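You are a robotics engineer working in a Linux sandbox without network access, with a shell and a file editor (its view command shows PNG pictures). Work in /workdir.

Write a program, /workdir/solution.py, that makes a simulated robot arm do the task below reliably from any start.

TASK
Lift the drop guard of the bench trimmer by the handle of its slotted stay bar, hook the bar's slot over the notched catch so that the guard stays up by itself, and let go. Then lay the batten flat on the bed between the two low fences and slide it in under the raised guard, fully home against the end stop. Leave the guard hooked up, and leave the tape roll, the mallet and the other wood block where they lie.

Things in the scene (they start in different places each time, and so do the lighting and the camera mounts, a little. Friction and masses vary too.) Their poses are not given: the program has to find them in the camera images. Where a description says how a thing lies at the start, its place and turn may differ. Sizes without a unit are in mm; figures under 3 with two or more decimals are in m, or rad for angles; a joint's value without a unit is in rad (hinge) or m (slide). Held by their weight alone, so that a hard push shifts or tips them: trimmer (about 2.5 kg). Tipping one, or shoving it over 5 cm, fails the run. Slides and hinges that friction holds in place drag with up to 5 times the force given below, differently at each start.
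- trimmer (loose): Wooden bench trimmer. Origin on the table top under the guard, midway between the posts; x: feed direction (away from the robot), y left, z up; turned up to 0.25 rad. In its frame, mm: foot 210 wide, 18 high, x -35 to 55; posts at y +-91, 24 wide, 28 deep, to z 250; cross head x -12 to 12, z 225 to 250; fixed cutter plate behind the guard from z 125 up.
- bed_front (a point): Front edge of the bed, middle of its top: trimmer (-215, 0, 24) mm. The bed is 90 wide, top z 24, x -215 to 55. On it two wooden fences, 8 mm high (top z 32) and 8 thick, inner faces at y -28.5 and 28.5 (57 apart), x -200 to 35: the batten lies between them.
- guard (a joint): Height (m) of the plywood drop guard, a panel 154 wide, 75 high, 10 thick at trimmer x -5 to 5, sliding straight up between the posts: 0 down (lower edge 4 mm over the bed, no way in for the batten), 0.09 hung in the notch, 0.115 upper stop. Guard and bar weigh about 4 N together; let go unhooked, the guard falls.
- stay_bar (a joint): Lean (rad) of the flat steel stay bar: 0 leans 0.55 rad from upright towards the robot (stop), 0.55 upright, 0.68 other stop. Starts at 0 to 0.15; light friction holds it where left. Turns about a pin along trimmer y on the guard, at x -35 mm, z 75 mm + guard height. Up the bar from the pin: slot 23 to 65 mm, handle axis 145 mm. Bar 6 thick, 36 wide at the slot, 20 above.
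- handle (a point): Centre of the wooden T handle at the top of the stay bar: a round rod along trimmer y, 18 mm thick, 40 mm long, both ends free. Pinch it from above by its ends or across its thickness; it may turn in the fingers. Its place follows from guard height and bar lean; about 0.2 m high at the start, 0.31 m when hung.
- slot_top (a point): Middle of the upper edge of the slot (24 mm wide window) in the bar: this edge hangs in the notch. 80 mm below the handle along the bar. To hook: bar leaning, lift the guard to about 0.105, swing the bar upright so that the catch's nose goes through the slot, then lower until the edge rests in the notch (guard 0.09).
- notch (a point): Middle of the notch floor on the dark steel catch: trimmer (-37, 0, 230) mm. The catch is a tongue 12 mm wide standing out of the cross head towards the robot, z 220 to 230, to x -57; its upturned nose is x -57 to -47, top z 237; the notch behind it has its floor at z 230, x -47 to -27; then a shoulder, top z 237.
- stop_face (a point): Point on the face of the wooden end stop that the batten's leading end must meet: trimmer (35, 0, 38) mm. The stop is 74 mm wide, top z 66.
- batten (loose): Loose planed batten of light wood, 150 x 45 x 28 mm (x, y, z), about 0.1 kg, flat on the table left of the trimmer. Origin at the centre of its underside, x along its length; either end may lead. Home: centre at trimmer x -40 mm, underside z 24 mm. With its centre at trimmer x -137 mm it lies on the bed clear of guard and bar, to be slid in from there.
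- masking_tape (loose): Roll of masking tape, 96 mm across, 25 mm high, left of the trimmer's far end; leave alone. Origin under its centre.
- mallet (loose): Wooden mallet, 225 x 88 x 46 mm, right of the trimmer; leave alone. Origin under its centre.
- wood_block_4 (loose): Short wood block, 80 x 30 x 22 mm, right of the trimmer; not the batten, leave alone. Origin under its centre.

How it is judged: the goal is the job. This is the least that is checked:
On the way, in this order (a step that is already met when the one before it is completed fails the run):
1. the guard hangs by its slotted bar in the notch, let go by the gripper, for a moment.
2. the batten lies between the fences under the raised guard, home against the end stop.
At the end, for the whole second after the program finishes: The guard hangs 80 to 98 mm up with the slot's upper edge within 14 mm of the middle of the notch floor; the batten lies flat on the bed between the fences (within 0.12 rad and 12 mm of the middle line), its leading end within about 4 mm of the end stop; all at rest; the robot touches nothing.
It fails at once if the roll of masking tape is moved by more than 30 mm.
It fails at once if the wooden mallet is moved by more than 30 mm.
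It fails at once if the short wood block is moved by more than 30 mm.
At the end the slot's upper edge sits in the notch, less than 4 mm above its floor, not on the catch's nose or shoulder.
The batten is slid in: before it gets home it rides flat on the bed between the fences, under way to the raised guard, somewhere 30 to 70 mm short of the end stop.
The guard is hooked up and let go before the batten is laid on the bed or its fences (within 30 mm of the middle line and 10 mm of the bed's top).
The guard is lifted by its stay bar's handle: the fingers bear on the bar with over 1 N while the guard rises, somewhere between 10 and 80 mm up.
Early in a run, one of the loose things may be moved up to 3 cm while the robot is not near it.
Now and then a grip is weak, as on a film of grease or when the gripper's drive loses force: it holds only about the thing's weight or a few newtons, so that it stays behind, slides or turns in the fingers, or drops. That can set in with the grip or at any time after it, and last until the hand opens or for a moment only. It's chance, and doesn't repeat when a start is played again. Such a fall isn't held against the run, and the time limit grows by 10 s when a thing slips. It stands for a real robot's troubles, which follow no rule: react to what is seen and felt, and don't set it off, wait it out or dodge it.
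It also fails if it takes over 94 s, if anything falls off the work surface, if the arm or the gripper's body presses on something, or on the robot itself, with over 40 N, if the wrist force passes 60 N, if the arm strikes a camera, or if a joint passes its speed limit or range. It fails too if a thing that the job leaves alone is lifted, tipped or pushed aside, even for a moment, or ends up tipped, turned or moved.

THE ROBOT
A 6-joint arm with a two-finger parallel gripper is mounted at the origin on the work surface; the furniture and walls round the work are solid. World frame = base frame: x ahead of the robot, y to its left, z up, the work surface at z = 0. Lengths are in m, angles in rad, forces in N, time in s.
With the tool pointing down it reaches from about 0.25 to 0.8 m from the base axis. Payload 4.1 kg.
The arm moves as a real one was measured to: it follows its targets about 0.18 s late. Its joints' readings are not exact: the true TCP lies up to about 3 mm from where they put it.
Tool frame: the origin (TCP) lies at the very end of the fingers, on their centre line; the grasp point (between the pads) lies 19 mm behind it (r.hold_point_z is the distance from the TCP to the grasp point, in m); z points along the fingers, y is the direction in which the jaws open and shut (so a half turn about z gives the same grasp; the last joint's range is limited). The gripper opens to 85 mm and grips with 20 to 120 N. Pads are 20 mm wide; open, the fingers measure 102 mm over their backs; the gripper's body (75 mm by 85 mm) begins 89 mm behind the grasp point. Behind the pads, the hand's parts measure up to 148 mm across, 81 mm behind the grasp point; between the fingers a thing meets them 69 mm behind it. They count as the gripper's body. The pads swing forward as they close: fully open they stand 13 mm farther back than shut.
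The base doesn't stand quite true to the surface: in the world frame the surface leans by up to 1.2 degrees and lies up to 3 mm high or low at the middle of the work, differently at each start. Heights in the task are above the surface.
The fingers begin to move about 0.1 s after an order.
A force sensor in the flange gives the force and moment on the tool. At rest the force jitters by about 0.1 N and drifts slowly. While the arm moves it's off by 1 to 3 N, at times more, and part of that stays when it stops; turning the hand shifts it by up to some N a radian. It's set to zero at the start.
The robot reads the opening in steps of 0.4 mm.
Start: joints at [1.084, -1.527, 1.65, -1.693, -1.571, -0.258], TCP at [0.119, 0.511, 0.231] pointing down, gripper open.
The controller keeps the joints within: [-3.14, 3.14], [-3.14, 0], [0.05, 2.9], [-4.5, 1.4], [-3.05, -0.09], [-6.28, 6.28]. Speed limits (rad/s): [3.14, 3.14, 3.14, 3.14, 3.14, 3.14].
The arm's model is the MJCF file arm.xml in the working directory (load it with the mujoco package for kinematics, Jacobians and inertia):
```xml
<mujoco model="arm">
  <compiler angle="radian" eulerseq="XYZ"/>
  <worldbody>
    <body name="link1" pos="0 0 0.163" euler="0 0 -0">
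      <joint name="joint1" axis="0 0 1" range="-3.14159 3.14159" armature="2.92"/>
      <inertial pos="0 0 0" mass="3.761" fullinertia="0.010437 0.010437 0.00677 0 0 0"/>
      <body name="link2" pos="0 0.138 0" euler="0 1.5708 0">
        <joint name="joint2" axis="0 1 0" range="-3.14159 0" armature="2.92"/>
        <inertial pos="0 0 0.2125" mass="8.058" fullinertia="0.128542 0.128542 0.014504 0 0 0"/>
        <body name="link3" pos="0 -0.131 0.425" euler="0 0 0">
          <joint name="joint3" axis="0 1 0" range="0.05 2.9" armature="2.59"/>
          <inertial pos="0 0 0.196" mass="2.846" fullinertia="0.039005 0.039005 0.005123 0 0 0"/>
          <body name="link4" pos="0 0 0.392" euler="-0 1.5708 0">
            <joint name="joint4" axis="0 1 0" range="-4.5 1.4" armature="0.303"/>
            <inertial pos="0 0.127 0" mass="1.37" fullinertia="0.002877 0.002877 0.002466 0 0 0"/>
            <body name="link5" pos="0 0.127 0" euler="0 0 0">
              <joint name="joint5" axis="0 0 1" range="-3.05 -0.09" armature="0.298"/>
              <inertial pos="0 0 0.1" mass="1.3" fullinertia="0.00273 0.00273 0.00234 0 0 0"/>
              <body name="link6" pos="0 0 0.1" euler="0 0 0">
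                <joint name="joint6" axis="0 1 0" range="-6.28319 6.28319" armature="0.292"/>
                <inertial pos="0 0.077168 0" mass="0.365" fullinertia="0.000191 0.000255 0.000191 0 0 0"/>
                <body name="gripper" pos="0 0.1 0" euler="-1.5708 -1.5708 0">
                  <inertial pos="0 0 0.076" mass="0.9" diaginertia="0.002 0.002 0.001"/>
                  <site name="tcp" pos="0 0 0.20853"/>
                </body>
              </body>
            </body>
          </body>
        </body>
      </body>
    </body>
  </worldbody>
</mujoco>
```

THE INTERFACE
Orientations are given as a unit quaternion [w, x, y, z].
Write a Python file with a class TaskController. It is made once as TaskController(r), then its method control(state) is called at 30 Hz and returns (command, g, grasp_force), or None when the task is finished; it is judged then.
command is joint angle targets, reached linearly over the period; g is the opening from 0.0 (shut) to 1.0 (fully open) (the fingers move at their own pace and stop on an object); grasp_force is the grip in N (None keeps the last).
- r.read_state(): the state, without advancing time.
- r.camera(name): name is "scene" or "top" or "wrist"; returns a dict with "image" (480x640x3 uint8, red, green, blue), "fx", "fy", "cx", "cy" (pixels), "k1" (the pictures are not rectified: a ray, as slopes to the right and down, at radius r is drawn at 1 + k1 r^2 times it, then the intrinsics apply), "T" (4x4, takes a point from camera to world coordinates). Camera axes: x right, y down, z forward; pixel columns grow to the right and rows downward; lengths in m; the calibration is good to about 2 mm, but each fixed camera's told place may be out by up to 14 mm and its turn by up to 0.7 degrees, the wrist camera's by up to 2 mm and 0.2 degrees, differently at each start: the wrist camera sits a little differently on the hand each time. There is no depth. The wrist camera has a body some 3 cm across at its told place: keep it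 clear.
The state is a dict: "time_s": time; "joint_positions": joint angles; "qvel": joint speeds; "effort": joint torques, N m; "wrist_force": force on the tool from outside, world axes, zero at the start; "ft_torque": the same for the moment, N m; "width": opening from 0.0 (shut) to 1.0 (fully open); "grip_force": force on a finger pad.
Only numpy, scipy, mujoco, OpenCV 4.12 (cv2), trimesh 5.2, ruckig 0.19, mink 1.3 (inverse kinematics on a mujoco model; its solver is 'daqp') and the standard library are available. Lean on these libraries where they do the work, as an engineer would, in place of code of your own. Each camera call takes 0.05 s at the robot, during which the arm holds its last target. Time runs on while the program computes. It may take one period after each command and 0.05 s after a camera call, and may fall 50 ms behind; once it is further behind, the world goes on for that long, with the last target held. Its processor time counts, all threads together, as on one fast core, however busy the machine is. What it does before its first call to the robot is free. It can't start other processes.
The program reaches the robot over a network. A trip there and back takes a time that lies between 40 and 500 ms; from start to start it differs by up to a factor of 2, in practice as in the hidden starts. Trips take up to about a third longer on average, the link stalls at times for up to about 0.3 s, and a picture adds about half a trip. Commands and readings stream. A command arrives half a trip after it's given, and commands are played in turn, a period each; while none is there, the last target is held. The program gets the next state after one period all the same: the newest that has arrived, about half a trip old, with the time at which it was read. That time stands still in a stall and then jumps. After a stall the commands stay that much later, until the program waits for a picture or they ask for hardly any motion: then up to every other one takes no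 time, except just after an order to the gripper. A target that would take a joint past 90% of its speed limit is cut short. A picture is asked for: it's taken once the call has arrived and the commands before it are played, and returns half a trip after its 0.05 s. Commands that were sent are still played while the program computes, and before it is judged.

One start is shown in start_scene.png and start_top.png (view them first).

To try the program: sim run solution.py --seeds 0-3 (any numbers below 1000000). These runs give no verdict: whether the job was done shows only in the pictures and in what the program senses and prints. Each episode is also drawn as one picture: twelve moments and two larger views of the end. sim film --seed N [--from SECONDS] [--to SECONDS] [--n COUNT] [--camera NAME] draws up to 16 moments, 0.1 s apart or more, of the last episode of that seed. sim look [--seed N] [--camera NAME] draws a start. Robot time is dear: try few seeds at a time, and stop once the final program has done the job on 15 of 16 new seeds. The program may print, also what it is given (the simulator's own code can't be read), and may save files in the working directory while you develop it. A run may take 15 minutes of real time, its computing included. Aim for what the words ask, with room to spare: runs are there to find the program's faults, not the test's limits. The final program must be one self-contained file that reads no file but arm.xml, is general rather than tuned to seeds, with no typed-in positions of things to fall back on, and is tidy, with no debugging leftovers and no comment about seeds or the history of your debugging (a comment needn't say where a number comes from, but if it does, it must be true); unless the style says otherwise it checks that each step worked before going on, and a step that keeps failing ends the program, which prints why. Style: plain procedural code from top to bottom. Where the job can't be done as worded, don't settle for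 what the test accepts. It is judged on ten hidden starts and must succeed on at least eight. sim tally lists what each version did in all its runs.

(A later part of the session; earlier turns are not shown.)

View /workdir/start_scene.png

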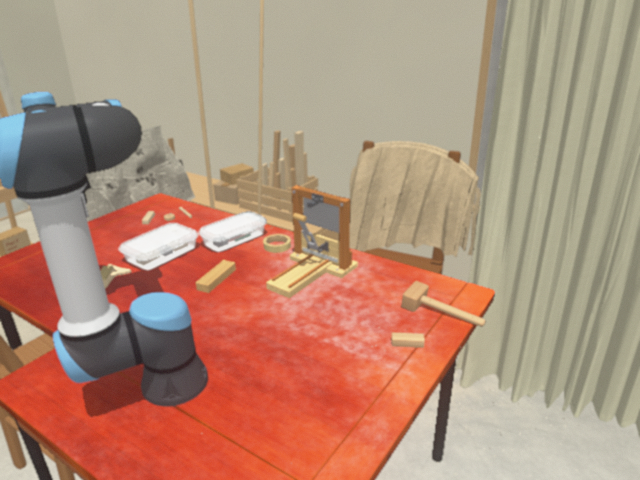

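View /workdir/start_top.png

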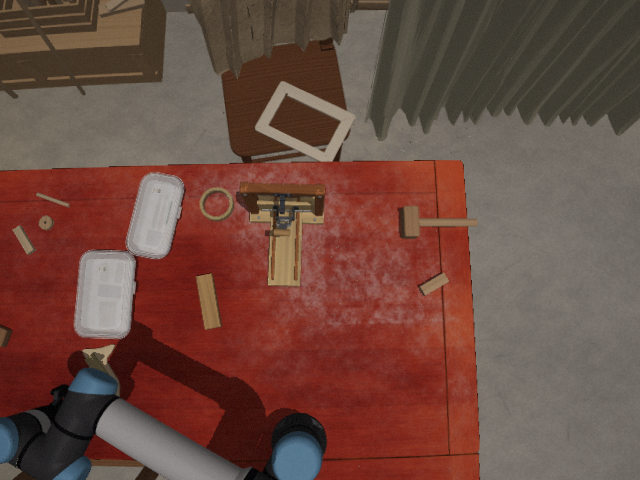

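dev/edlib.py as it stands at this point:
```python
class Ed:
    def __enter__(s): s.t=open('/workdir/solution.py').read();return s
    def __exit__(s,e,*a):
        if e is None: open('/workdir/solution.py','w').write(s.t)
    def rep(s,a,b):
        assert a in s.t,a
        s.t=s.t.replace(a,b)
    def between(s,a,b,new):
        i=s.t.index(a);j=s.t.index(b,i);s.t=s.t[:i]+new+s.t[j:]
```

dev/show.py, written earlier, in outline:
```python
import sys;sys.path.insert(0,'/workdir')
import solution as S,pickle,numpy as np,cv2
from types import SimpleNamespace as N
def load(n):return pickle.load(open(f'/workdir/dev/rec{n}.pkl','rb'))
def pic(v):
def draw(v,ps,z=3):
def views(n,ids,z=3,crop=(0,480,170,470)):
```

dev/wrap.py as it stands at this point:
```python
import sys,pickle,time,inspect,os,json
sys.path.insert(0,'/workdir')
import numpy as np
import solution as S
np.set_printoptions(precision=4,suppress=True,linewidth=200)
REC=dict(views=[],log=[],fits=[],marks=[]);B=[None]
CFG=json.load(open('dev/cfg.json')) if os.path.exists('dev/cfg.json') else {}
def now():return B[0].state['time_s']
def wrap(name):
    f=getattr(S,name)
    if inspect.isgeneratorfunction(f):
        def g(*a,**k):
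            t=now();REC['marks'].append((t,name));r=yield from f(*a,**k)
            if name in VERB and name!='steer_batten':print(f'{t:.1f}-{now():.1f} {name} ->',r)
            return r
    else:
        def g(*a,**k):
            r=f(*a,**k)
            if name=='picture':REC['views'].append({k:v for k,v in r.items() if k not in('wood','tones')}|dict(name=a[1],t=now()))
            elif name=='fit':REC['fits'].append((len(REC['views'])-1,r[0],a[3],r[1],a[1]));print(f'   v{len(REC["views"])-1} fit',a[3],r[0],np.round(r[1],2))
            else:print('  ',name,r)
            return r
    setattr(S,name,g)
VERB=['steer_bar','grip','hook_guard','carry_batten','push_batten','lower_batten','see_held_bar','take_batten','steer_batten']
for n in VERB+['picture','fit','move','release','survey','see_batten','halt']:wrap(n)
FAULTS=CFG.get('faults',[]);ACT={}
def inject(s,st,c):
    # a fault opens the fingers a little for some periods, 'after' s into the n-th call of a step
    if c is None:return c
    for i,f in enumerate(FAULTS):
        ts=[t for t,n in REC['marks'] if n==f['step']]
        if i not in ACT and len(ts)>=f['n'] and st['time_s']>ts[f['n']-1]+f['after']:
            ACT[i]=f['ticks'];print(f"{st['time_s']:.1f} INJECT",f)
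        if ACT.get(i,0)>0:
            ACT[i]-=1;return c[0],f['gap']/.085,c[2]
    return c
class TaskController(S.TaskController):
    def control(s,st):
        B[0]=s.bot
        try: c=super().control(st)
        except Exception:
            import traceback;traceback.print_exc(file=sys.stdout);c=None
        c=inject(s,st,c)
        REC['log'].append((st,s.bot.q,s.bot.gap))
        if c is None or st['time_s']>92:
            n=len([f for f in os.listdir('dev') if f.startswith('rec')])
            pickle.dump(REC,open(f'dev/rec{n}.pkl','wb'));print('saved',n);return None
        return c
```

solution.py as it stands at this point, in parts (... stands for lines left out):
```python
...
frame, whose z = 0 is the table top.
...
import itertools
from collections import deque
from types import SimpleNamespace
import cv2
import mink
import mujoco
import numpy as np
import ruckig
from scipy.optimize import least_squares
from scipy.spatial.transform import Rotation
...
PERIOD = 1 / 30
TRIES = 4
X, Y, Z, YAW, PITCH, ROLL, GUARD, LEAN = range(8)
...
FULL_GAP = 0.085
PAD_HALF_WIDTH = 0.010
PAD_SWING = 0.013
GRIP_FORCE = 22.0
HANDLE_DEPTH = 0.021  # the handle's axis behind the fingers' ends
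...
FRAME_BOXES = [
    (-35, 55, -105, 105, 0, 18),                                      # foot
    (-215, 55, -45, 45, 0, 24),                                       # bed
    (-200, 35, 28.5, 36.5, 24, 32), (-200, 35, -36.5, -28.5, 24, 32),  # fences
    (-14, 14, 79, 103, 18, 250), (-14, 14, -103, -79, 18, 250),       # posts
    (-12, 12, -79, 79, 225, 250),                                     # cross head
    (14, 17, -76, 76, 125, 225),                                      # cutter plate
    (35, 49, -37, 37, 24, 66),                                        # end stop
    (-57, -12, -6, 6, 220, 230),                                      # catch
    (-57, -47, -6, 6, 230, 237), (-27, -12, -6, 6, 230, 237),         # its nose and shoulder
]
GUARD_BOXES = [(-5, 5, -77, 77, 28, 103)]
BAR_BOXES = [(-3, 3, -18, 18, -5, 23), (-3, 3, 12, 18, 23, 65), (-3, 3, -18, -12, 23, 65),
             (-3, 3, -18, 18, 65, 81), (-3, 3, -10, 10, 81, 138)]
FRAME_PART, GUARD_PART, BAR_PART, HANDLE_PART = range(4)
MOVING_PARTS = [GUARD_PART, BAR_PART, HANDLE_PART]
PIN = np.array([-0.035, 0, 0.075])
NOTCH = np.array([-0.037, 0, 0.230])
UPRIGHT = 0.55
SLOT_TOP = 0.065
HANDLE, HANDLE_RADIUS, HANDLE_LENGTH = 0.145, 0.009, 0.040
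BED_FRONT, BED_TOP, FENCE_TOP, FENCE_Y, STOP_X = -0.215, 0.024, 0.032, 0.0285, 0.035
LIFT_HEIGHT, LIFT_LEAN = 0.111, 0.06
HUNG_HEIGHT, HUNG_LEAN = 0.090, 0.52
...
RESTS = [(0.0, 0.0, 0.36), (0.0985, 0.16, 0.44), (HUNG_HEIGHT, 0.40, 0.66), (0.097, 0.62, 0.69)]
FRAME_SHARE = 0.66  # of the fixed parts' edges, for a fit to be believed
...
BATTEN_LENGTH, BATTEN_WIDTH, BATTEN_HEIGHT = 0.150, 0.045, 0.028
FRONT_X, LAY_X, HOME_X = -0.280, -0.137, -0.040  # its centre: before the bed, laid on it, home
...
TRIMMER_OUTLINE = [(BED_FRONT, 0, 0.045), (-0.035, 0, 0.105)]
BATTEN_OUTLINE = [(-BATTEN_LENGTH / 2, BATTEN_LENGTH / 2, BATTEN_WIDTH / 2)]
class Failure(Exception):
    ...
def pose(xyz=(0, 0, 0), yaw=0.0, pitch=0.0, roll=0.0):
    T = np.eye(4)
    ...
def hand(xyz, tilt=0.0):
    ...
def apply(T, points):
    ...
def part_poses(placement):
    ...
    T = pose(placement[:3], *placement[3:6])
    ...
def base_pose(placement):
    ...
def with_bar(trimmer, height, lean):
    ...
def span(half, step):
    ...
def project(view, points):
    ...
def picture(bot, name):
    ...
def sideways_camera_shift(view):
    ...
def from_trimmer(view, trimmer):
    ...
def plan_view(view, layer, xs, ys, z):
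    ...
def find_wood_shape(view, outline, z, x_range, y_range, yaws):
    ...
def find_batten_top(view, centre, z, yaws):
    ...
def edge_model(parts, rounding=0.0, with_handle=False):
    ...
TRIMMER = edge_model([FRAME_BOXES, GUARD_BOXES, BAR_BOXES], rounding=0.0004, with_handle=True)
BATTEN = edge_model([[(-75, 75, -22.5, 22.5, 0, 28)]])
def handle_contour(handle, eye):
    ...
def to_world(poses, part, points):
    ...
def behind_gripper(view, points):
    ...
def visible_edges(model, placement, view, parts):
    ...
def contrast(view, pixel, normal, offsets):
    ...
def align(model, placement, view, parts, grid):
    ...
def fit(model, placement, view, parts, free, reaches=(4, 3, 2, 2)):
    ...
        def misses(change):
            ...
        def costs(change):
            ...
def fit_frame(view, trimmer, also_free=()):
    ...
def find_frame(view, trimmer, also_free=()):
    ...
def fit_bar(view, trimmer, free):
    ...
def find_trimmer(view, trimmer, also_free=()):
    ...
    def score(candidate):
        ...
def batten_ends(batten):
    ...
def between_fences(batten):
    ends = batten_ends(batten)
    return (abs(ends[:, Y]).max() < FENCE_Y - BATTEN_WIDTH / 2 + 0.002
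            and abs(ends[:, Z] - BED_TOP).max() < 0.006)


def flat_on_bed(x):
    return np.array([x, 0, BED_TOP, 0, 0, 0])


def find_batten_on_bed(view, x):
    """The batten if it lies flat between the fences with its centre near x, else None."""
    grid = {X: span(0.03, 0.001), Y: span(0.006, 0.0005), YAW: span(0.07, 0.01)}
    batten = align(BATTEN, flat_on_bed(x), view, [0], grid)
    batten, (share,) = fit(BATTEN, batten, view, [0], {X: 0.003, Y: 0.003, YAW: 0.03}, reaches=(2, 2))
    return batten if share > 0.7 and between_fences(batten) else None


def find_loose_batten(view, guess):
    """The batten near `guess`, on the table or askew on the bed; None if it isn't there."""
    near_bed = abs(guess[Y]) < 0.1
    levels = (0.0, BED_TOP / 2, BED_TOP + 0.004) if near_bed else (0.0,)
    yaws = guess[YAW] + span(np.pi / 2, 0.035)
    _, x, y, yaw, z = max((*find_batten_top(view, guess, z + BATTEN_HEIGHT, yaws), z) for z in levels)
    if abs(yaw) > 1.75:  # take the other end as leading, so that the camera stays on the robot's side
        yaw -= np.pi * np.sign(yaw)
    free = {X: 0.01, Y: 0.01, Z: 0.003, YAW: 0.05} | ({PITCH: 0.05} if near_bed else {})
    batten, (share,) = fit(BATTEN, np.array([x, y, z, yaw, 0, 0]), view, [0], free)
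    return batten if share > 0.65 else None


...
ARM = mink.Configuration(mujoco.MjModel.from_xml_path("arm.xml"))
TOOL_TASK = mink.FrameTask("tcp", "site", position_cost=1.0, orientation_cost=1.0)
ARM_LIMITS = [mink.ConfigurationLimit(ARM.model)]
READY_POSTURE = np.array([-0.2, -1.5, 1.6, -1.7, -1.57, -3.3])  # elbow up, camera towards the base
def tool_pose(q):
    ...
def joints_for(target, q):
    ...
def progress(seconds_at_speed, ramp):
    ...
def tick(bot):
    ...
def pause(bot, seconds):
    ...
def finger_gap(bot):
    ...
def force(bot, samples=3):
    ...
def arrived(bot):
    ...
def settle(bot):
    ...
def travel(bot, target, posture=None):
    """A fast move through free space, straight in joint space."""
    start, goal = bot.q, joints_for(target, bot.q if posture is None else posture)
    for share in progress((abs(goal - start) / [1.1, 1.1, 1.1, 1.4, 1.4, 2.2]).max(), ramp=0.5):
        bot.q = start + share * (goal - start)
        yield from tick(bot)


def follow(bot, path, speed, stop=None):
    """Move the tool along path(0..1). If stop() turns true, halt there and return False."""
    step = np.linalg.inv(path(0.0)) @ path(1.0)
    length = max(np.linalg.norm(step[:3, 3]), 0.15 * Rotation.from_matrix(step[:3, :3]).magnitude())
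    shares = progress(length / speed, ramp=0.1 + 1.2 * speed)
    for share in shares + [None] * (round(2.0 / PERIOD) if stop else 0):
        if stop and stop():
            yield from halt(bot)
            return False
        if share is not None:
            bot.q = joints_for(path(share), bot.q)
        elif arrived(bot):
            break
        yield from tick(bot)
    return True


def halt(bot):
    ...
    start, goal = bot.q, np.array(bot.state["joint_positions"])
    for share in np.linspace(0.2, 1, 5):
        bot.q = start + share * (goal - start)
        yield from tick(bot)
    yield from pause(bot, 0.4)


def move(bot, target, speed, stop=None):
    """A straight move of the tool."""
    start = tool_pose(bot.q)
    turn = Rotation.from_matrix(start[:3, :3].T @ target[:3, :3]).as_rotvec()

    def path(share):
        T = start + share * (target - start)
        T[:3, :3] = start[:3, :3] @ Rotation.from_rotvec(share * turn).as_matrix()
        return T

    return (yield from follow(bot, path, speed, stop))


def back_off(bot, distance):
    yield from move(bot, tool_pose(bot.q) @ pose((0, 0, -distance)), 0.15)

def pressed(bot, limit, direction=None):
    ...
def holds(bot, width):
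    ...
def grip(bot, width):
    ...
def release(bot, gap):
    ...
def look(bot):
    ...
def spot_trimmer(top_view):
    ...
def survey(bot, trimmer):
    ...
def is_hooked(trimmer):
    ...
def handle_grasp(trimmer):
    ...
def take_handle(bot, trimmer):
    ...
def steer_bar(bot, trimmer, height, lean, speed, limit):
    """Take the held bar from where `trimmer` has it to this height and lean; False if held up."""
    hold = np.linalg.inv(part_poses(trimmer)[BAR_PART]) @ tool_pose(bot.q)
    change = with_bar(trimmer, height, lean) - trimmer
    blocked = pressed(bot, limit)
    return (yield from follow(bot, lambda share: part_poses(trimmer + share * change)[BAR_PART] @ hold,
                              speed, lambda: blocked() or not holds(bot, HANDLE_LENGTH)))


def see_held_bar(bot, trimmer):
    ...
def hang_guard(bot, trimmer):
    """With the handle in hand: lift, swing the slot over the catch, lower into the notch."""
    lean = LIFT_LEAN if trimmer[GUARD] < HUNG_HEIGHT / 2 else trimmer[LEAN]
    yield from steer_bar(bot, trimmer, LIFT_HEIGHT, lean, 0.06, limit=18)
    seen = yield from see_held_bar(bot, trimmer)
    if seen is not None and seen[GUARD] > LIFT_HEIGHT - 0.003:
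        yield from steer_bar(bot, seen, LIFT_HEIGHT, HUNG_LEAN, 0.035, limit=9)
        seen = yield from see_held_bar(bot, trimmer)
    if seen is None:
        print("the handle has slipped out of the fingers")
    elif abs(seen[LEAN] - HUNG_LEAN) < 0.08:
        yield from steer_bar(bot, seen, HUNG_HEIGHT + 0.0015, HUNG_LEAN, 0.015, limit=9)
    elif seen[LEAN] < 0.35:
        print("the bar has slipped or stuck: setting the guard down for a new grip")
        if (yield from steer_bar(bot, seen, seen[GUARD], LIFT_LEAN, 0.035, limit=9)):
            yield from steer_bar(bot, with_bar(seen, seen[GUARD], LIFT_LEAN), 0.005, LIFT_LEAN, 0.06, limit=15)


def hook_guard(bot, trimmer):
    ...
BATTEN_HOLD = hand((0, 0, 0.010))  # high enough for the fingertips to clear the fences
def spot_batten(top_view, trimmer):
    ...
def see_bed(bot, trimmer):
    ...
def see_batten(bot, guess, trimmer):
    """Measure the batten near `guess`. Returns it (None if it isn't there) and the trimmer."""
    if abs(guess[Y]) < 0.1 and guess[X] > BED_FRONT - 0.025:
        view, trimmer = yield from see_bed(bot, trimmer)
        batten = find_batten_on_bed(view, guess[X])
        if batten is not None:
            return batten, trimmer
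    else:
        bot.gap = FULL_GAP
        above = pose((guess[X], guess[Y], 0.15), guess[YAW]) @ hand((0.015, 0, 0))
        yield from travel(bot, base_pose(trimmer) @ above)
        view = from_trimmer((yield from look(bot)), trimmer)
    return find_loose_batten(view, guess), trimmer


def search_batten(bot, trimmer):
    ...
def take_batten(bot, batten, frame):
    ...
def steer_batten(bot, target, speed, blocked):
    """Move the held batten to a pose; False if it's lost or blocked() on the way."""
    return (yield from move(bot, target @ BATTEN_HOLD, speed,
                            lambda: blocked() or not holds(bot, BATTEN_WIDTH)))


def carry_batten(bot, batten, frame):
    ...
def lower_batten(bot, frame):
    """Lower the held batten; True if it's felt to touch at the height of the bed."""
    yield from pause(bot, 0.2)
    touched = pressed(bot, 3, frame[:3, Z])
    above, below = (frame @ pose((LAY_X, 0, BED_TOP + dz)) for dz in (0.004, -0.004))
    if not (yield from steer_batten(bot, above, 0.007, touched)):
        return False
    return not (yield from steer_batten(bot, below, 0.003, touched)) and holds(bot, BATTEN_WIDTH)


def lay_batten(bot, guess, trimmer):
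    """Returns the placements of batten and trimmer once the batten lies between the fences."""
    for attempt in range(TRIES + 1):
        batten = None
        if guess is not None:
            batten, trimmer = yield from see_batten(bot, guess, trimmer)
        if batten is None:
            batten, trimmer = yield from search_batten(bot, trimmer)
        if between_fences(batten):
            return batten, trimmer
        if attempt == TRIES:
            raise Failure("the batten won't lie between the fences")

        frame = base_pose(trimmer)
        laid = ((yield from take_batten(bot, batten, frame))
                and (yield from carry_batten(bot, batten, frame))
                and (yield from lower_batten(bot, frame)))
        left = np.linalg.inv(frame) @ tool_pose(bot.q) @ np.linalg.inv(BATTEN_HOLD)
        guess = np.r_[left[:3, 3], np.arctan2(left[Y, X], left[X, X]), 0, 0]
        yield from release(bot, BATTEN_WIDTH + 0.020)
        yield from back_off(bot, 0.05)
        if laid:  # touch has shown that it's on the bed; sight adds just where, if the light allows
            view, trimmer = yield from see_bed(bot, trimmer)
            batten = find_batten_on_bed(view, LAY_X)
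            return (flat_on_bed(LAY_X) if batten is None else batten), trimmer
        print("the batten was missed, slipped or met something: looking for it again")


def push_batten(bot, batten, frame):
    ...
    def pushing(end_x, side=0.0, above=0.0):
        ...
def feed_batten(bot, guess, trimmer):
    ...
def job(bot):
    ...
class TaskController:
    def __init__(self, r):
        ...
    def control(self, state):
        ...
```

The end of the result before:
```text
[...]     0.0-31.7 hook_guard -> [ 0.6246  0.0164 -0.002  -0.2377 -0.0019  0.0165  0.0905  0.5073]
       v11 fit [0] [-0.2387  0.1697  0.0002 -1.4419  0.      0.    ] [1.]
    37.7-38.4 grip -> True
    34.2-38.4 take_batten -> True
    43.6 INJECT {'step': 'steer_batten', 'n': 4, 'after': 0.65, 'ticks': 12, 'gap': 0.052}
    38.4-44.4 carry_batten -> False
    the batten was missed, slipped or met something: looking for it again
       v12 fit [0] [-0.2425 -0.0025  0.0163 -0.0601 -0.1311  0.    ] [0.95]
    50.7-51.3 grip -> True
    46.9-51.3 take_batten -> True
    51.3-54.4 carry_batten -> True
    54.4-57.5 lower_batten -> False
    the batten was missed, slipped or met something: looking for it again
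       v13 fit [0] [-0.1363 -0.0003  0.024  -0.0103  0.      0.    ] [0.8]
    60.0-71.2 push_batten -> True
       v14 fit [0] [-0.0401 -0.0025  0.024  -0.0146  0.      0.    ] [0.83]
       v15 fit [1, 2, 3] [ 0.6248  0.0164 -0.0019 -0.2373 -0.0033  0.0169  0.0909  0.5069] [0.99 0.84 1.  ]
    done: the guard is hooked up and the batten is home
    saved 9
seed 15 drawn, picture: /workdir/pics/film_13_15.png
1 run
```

```bash
cd /workdir/dev; python - <<'E'
from edlib import *
with Ed() as e:
    e.rep("for dz in (0.004, -0.004))","for dz in (0.003, -0.003))")
    e.rep("steer_batten(bot, below, 0.003, touched)","steer_batten(bot, below, 0.002, touched)")
    e.rep("touched = pressed(bot, 3, frame","touched = pressed(bot, 2.5, frame")
s=open('wrap.py').read()
s=s.replace("FAULTS=CFG","""if CFG.get('nospot'):
    _sb=S.spot_batten;_n=[0]
    def sb(*a):
        _n[0]+=1;r=None if _n[0]==1 else _sb(*a);print('spot',r);return r
    S.spot_batten=sb
if CFG.get('offset'):
    _lb=S.lower_batten;_m=[0]
    def lb(bot,frame):
        _m[0]+=1
        if _m[0]==1:
            frame=frame@S.pose((0,CFG['offset'],0));yield from S.move(bot,frame@S.pose((S.LAY_X,0,.042))@S.BATTEN_HOLD,.1)
        return (yield from _lb(bot,frame))
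    S.lower_batten=lb
FAULTS=CFG""")
open('wrap.py','w').write(s)
E
cd ..; echo '{"nospot":1,"faults":[{"step":"steer_bar","n":2,"after":1.35,"ticks":20,"gap":0.046}]}' > dev/cfg.json; sim run dev/wrap.py --seeds 32 | grep -v " fit \[0\] \[ 0\.[56]"
echo '{"offset":0.011,"faults":[{"step":"steer_bar","n":1,"after":1.2,"ticks":1,"gap":0.0405}]}' > dev/cfg.json; sim run dev/wrap.py --seeds 23 | grep -v " fit \[0\] \[ 0\.[56]"
```

```text
seed 32: ran (76.16 s, 2.33 s of it while the program computed)
  peaks (forces smoothed over 0.04 s; joint_speed as a share of its limit): {'wrist_N': 11.17, 'joint_speed': 0.7}
  printed:
       v2 fit [1, 2, 3] [ 0.6484  0.0146  0.0017 -0.0993 -0.0135  0.0017 -0.0007  0.1086] [0.98 0.9  0.92]
       v3 fit [1, 2, 3] [ 0.6484  0.0152  0.0017 -0.1017 -0.0135  0.0017  0.0004  0.1002] [0.99 0.94 0.89]
    7.0-7.7 grip -> True
    7.7-10.3 steer_bar -> True
       v4 fit [1, 2, 3] [ 0.6484  0.0154  0.0017 -0.1017 -0.0135  0.0017  0.1107  0.06  ] [0.53 0.77 1.  ]
    10.3-10.8 see_held_bar -> [ 0.6484  0.0152  0.0017 -0.1017 -0.0135  0.0017  0.111   0.06  ]
    12.2 INJECT {'step': 'steer_bar', 'n': 2, 'after': 1.35, 'ticks': 20, 'gap': 0.046}
    10.8-13.0 steer_bar -> False
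       v5 fit [1, 2, 3] [ 0.6484  0.0154  0.0017 -0.1017 -0.0135  0.0017  0.0979  0.3093] [0.67 0.76 1.  ]
    13.0-13.4 see_held_bar -> [ 0.6484  0.0154  0.0017 -0.1017 -0.0135  0.0017  0.0979  0.3093]
    the bar has slipped or stuck: setting the guard down for a new grip
    13.4-15.3 steer_bar -> True
    15.3-17.6 steer_bar -> True
       v6 fit [1, 2, 3] [ 0.6488  0.0153  0.0013 -0.1006 -0.011   0.0042 -0.0003  0.04  ] [1.   0.89 1.  ]
    the guard isn't hooked: height -0.000 m, lean 0.04 rad
       v7 fit [1, 2, 3] [ 0.6489  0.0153  0.0013 -0.1008 -0.011   0.0042 -0.0002  0.0402] [0.99 0.83 0.92]
    24.1-24.8 grip -> True
    24.8-27.4 steer_bar -> True
       v8 fit [1, 2, 3] [ 0.6489  0.0159  0.0013 -0.1008 -0.011   0.0042  0.1106  0.06  ] [0.51 0.8  1.  ]
    27.4-27.8 see_held_bar -> [ 0.6489  0.0153  0.0013 -0.1008 -0.011   0.0042  0.111   0.06  ]
    27.8-30.9 steer_bar -> True
       v9 fit [1, 2, 3] [ 0.6489  0.0158  0.0013 -0.1008 -0.011   0.0042  0.1105  0.52  ] [0.97 0.77 0.95]
    30.9-31.4 see_held_bar -> [ 0.6489  0.0153  0.0013 -0.1008 -0.011   0.0042  0.111   0.52  ]
    31.4-33.4 steer_bar -> True
       v10 fit [1, 2, 3] [ 0.6491  0.015   0.0008 -0.1011 -0.0084  0.0033  0.0903  0.5179] [0.99 0.89 1.  ]
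    0.0-36.4 hook_guard -> [ 0.6491  0.015   0.0008 -0.1011 -0.0084  0.0033  0.0903  0.5179]
    spot None
    spot [-0.269  0.149  0.     1.05   0.     0.   ]
       v12 fit [0] [-0.2694  0.1213  0.0004  1.0793  0.      0.    ] [1.]
    45.4-45.9 grip -> True
    42.2-45.9 take_batten -> True
    45.9-52.9 carry_batten -> True
    52.9-57.6 lower_batten -> True
       v13 fit [0] [-0.136   0.0015  0.024   0.0051  0.      0.    ] [0.99]
    60.1-71.5 push_batten -> True
       v14 fit [0] [-0.0388 -0.0023  0.024  -0.0136  0.      0.    ] [0.77]
       v15 fit [1, 2, 3] [ 0.649   0.0151  0.0007 -0.1014 -0.0087  0.0035  0.0909  0.5138] [0.99 0.85 0.98]
    done: the guard is hooked up and the batten is home
    saved 10
seed 32 drawn, picture: /workdir/pics/film_14_32.png
1 run
seed 23: ran (67.99 s, 4.3 s of it while the program computed)
  peaks (forces smoothed over 0.04 s; joint_speed as a share of its limit): {'wrist_N': 28.04, 'joint_speed': 0.65}
  printed:
       v2 fit [1, 2, 3] [ 0.6469 -0.1579  0.0046 -0.2029 -0.012  -0.0024  0.      0.0078] [0.98 0.94 1.  ]
       v3 fit [1, 2, 3] [ 0.6465 -0.1579  0.0046 -0.202  -0.012  -0.0024  0.0006  0.0067] [0.95 0.87 0.94]
    7.0-7.6 grip -> True
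    8.8 INJECT {'step': 'steer_bar', 'n': 1, 'after': 1.2, 'ticks': 1, 'gap': 0.0405}
    7.6-10.2 steer_bar -> True
       v4 fit [1, 2, 3] [ 0.6465 -0.1575  0.0046 -0.202  -0.012  -0.0024  0.1072  0.06  ] [0.71 0.76 0.89]
    10.2-10.7 see_held_bar -> [ 0.6465 -0.1575  0.0046 -0.202  -0.012  -0.0024  0.1072  0.06  ]
    the bar has slipped or stuck: setting the guard down for a new grip
    10.7-11.1 steer_bar -> True
    11.1-13.6 steer_bar -> True
       v5 fit [1, 2, 3] [ 0.6466 -0.1576  0.0048 -0.2026 -0.0111 -0.0018  0.0004  0.0496] [0.93 0.91 0.99]
    the guard isn't hooked: height 0.000 m, lean 0.05 rad
       v6 fit [1, 2, 3] [ 0.6464 -0.1578  0.0048 -0.2015 -0.0111 -0.0018  0.0006  0.0487] [0.95 0.91 0.91]
    20.1-20.8 grip -> True
    20.8-23.3 steer_bar -> True
       v7 fit [1, 2, 3] [ 0.6464 -0.1574  0.0048 -0.2015 -0.0111 -0.0018  0.1104  0.0599] [0.86 0.74 0.9 ]
    23.3-23.8 see_held_bar -> [ 0.6464 -0.1578  0.0048 -0.2015 -0.0111 -0.0018  0.111   0.0599]
    23.8-26.6 steer_bar -> True
       v8 fit [1, 2, 3] [ 0.6464 -0.1577  0.0048 -0.2015 -0.0111 -0.0018  0.1105  0.52  ] [0.97 0.69 0.92]
    26.6-27.1 see_held_bar -> [ 0.6464 -0.1578  0.0048 -0.2015 -0.0111 -0.0018  0.111   0.52  ]
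    27.1-29.0 steer_bar -> True
       v9 fit [1, 2, 3] [ 0.6465 -0.1578  0.0045 -0.202  -0.0095 -0.003   0.0905  0.5182] [0.94 0.86 1.  ]
    0.0-32.0 hook_guard -> [ 0.6465 -0.1578  0.0045 -0.202  -0.0095 -0.003   0.0905  0.5182]
       v10 fit [0] [-0.1761  0.3205 -0.0018  0.5392  0.      0.    ] [1.]
    37.4-38.1 grip -> True
    34.3-38.1 take_batten -> True
    38.1-39.3 carry_batten -> False
    the batten was missed, slipped or met something: looking for it again
       v11 fit [0] [-0.1765  0.3217 -0.0026  0.5385  0.      0.    ] [1.]
    45.1-45.7 grip -> True
    42.0-45.7 take_batten -> True
    45.7-52.8 carry_batten -> True
    53.3-56.1 lower_batten -> False
    the batten was missed, slipped or met something: looking for it again
       v12 fit [0] [-0.1365 -0.0028  0.024  -0.0012  0.      0.    ] [0.47]
       v12 fit [0] [-0.1372 -0.0025  0.0269  0.0001 -0.0113  0.    ] [0.48]
       v14 fit [0] [-0.1485 -0.003   0.024  -0.      0.      0.    ] [0.49]
       v14 fit [0] [-0.0499 -0.04    0.0271  1.48   -0.0727  0.    ] [0.34]
    giving up: the batten can't be found lying flat
    saved 11
seed 23 drawn, picture: /workdir/pics/film_15_23.png
1 run
```

```bash
cd /workdir/dev; python -c "
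from show import *
views(11,[12,14],4,(80,400,200,440));forces(11,37.6,39.6,2)"
```

View /tmp/a.png

```text
37.62 [-176.1  320.5    8.2] [-176.1  320.5    8.2] [-0.   0.1 -0. ] 65.0 0.0
37.70 [-176.   320.6    8.2] [-176.1  320.5    8.2] [ 0.  -0.1 -0.1] 58.9 0.0
37.77 [-176.1  320.5    8.2] [-176.1  320.5    8.2] [-0.1  0.1 -0. ] 49.0 0.0
37.83 [-175.8  320.6    8.5] [-176.1  320.5    8.2] [0.7 0.7 1.1] 43.3 24.4
37.89 [-175.8  320.6    8.5] [-176.1  320.5    8.2] [-0.  -0.3  3.5] 43.3 24.7
37.96 [-175.8  320.6    8.5] [-176.1  320.5    8.2] [0.3 0.  2.1] 43.3 24.6
38.02 [-175.8  320.6    8.5] [-176.1  320.5    8.2] [ 0.5 -0.3 -0.1] 43.7 20.7
38.08 [-176.   320.6    8.3] [-176.1  320.5    8.2] [-0.1 -0.2  0.4] 44.5 4.0
38.16 [-176.   320.6    8.2] [-176.1  320.5    8.3] [-0.  -0.3  0.5] 44.5 4.0
38.22 [-176.   320.6    8.2] [-176.1  320.5    9.4] [-0.   0.1  0.5] 44.5 4.0
38.29 [-176.   320.6    8.2] [-176.1  320.5   12.2] [ 0.4 -0.1 -0. ] 44.5 4.0
38.36 [-176.1  320.5    8.3] [-176.1  320.5   16.9] [-0.3 -0.3 -0.4] 44.5 3.9
38.42 [-176.1  320.5    8.9] [-176.1  320.5   23.1] [-0.2 -0.2 -0.8] 44.5 3.8
38.50 [-176.2  320.5   11.2] [-176.1  320.5   29.7] [-0.5 -0.6 -0.7] 44.5 3.9
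38.57 [-176.2  320.5   14.6] [-176.1  320.5   36.4] [ 0.3 -0.2 -0.7] 44.5 4.2
38.62 [-176.2  320.5   18.1] [-176.1  320.5   42.6] [-0.2 -0.2 -0.4] 44.5 4.2
38.69 [-176.1  320.5   24.4] [-176.1  320.5   47.6] [ 0.5 -2.4 -0.4] 43.0 0.0
38.76 [-176.   320.6   30.6] [-176.   320.6   39.5] [ 0.2 -0.  -0.7] 27.0 0.0
38.83 [-176.   320.6   36.7] [-176.   320.6   31.5] [-0.2 -0.9 -0.4] 11.0 0.0
38.90 [-175.6  320.7   41. ] [-176.1  320.5   27.5] [0.5 0.  1.6] 0.0 0.0
38.95 [-175.6  320.7   40.4] [-176.1  320.5   27.5] [0.2 0.2 1.1] 0.0 0.0
39.02 [-175.8  320.6   35.8] [-176.1  320.5   27.5] [0.1 0.  0.2] 0.0 0.0
39.10 [-176.   320.5   31.5] [-176.1  320.5   27.5] [ 0.8  0.1 -0. ] 0.0 0.0
39.16 [-176.1  320.5   29.6] [-176.1  320.5   27.5] [0.7 0.2 0.1] 0.0 0.0
39.23 [-176.1  320.5   28.4] [-176.1  320.5   27.5] [ 0.1  0.2 -0. ] 0.0 0.0
39.29 [-176.1  320.5   27.9] [-176.1  320.5   27.5] [0.1 0.2 0.2] 0.0 0.0
39.37 [-176.1  320.5   27.7] [-176.1  320.5   27.5] [-0.2  0.4  0.1] 0.0 0.0
39.42 [-176.1  320.5   27.6] [-176.1  320.5   27.5] [-0.1  0.2  0.2] 0.0 0.0
39.50 [-176.1  320.5   27.5] [-176.1  320.5   27.5] [-0.1  0.3  0.3] 6.1 0.0
39.56 [-176.1  320.5   27.5] [-176.1  320.5   27.5] [-0.2  0.3  0.3] 14.4 0.0
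```

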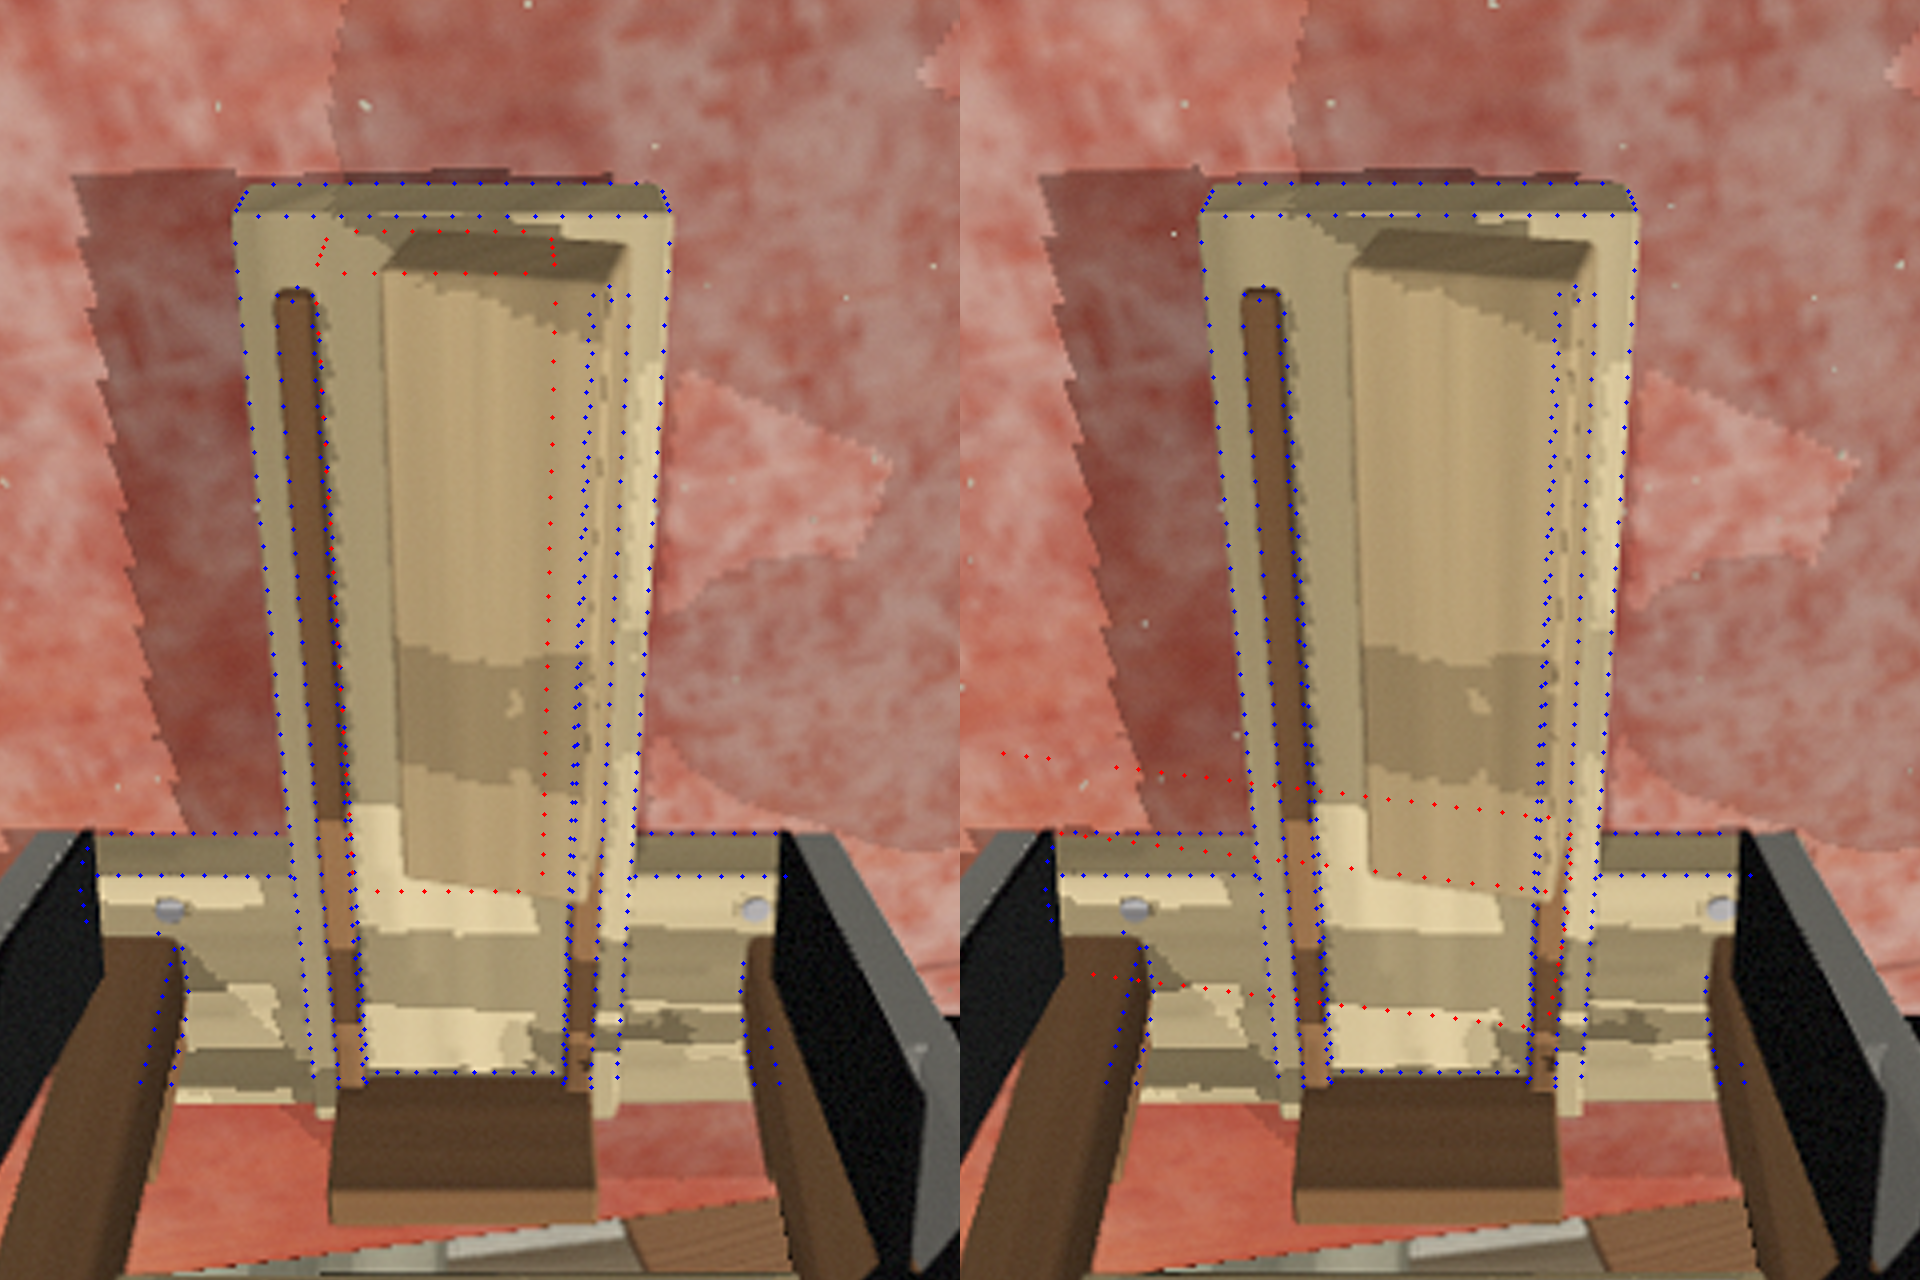

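```bash
cd /workdir/dev; python - <<'E'
from edlib import *
with Ed() as e:
    e.between("def find_batten_on_bed","def find_loose_batten",'''def fit_batten_near(view, start):
    """The batten near `start`, at that height and roll, and the share of its edges that was found."""
    grid = {X: span(0.03, 0.001), Y: span(0.008, 0.0005), YAW: span(0.07, 0.01)}
    batten = align(BATTEN, start, view, [0], grid)
    batten, (share,) = fit(BATTEN, batten, view, [0], {X: 0.003, Y: 0.003, YAW: 0.03}, reaches=(2, 2))
    return batten, share


def find_batten_on_bed(view, x):
    """The batten if it lies flat between the fences with its centre near x, else None."""
    batten, share = fit_batten_near(view, flat_on_bed(x))
    return batten if share > 0.7 and between_fences(batten) else None


def find_batten_on_fence(view, x):
    """The batten if it lies along the bed with one side up on a fence, else None."""
    starts = [np.array([x, side * 0.014, BED_TOP + 0.0045, 0, 0, side * 0.2]) for side in (-1, 1)]
    batten, share = max((fit_batten_near(view, start) for start in starts), key=lambda found: found[1])
    return batten if share > 0.6 else None


''')
    e.rep('''            and abs(ends[:, Z] - BED_TOP).max() < 0.006)''','''            and abs(ends[:, Z] - BED_TOP).max() < 0.006 and abs(batten[ROLL]) < 0.1)''')
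    e.rep('''        batten = find_batten_on_bed(view, guess[X])
        if batten is not None:
            return batten, trimmer
''','''        for find in (find_batten_on_bed, find_batten_on_fence):
            if (batten := find(view, guess[X])) is not None:
                return batten, trimmer
''')
    e.between("def follow","def halt",'''def follow(bot, path, speed, blocked=None, holding=None):
    """Move the tool along path(0..1); True if it gets to the end.

    It stops short if blocked() turns true, or if the fingers lose the thing of width `holding`.
    """
    step = np.linalg.inv(path(0.0)) @ path(1.0)
    length = max(np.linalg.norm(step[:3, 3]), 0.15 * Rotation.from_matrix(step[:3, :3]).magnitude())
    shares = progress(length / speed, ramp=0.1 + 1.2 * speed)
    for share in shares + [None] * (round(2.0 / PERIOD) if blocked else 0):
        if holding and not holds(bot, holding):
            return False
        if blocked and blocked():
            yield from halt(bot)
            return False
        if share is not None:
            bot.q = joints_for(path(share), bot.q)
        elif arrived(bot):
            break
        yield from tick(bot)
    return True


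''')
    e.rep("def move(bot, target, speed, stop=None):\n    \"\"\"A straight move of the tool.\"\"\"","def move(bot, target, speed, blocked=None, holding=None):\n    \"\"\"Like follow, in a straight line.\"\"\"")
    e.rep("follow(bot, path, speed, stop))","follow(bot, path, speed, blocked, holding))")
    e.rep('''    blocked = pressed(bot, limit)
    return (yield from follow(bot, lambda share: part_poses(trimmer + share * change)[BAR_PART] @ hold,
                              speed, lambda: blocked() or not holds(bot, HANDLE_LENGTH)))''','''    return (yield from follow(bot, lambda share: part_poses(trimmer + share * change)[BAR_PART] @ hold,
                              speed, pressed(bot, limit), holding=HANDLE_LENGTH))''')
    e.rep('''speed,
                            lambda: blocked() or not holds(bot, BATTEN_WIDTH)))''','''speed, blocked, holding=BATTEN_WIDTH))''')
    e.rep("np.linalg.inv(frame) @ tool_pose(bot.q) @ np.linalg.inv(BATTEN_HOLD)","np.linalg.inv(frame) @ tool_pose(bot.state[\"joint_positions\"]) @ np.linalg.inv(BATTEN_HOLD)")
    e.rep('''        if (yield from steer_bar(bot, seen, seen[GUARD], LIFT_LEAN, 0.035, limit=9)):
            yield from steer_bar(bot, with_bar(seen, seen[GUARD], LIFT_LEAN), 0.005, LIFT_LEAN, 0.06, limit=15)
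''','''        clear = with_bar(seen, min(seen[GUARD] + 0.004, LIFT_HEIGHT), LIFT_LEAN)
        if (yield from steer_bar(bot, seen, clear[GUARD], LIFT_LEAN, 0.035, limit=9)):
            yield from steer_bar(bot, clear, 0.005, LIFT_LEAN, 0.06, limit=15)
''')
E
cat > t5.py <<'E'
from show import *
for n in range(2,12):
    R=load(n)
    for i,v in enumerate(R['views']):
        if v['name']!='wrist':continue
        tr=[f[1] for f in R['fits'] if f[0]<=i and len(f[1])==8]
        if not tr:continue
        p=S.from_trimmer(pic(v),tr[-1])
        if abs(p['tool'][2,3]-.17)>.003:continue
        b=[f[1] for f in R['fits'] if f[0]==i and len(f[1])==6][0];x=-.04 if b[0]>-.08 else -.137
        o=[S.fit_batten_near(p,np.array([x,s*.014,.024+abs(s)*.0045,0,0,s*.2])) for s in (0,-1,1)]
        print(n,i,x,[round(a[1],2) for a in o],max(o,key=lambda a:a[1])[0])
E
python t5.py
```

```text
2 9 -0.137 [np.float64(0.85), np.float64(0.66), np.float64(0.74)] [-0.1366  0.0013  0.024  -0.002   0.      0.    ]
2 10 -0.04 [np.float64(0.83), np.float64(0.8), np.float64(0.76)] [-0.0382  0.0001  0.024  -0.0091  0.      0.    ]
3 10 -0.137 [np.float64(0.9), np.float64(0.66), np.float64(0.81)] [-0.136   0.      0.024  -0.0029  0.      0.    ]
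3 11 -0.04 [np.float64(0.78), np.float64(0.81), np.float64(0.78)] [-0.0444 -0.0055  0.0285  0.0084  0.     -0.2   ]
4 8 -0.137 [np.float64(0.87), np.float64(0.63), np.float64(0.77)] [-0.1353  0.0017  0.024   0.0039  0.      0.    ]
4 9 -0.04 [np.float64(0.95), np.float64(0.84), np.float64(0.83)] [-0.0398 -0.0001  0.024   0.0042  0.      0.    ]
5 8 -0.137 [np.float64(0.87), np.float64(0.64), np.float64(0.76)] [-0.1362  0.0011  0.024  -0.0026  0.      0.    ]
5 9 -0.04 [np.float64(0.8), np.float64(0.8), np.float64(0.7)] [-0.0417 -0.006   0.0285  0.0105  0.     -0.2   ]
6 9 -0.137 [np.float64(0.9), np.float64(0.81), np.float64(0.55)] [-0.1359 -0.0002  0.024  -0.0065  0.      0.    ]
6 10 -0.04 [np.float64(0.89), np.float64(0.85), np.float64(0.65)] [-0.04   -0.001   0.024  -0.0013  0.      0.    ]
7 8 -0.137 [np.float64(0.95), np.float64(0.74), np.float64(0.55)] [-0.137  -0.0007  0.024   0.      0.      0.    ]
7 9 -0.04 [np.float64(0.84), np.float64(0.83), np.float64(0.85)] [-0.0434  0.0052  0.0285  0.0024  0.      0.2   ]
8 13 -0.137 [np.float64(0.95), np.float64(0.71), np.float64(0.85)] [-0.1367  0.0007  0.024   0.0048  0.      0.    ]
8 14 -0.04 [np.float64(0.95), np.float64(0.8), np.float64(0.84)] [-0.039   0.0001  0.024   0.0022  0.      0.    ]
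9 13 -0.137 [np.float64(0.8), np.float64(0.71), np.float64(0.68)] [-0.1363 -0.0004  0.024  -0.0092  0.      0.    ]
9 14 -0.04 [np.float64(0.83), np.float64(0.81), np.float64(0.69)] [-0.0401 -0.0025  0.024  -0.0146  0.      0.    ]
10 13 -0.137 [np.float64(0.99), np.float64(0.73), np.float64(0.77)] [-0.136   0.0015  0.024   0.0051  0.      0.    ]
10 14 -0.04 [np.float64(0.77), np.float64(0.82), np.float64(0.48)] [-0.0428 -0.0066  0.0285  0.005   0.     -0.2   ]
11 12 -0.137 [np.float64(0.49), np.float64(0.4), np.float64(0.82)] [-0.1375  0.0147  0.0285 -0.002   0.      0.2   ]
11 14 -0.137 [np.float64(0.49), np.float64(0.4), np.float64(0.81)] [-0.1376  0.0147  0.0285 -0.0022  0.      0.2   ]
```

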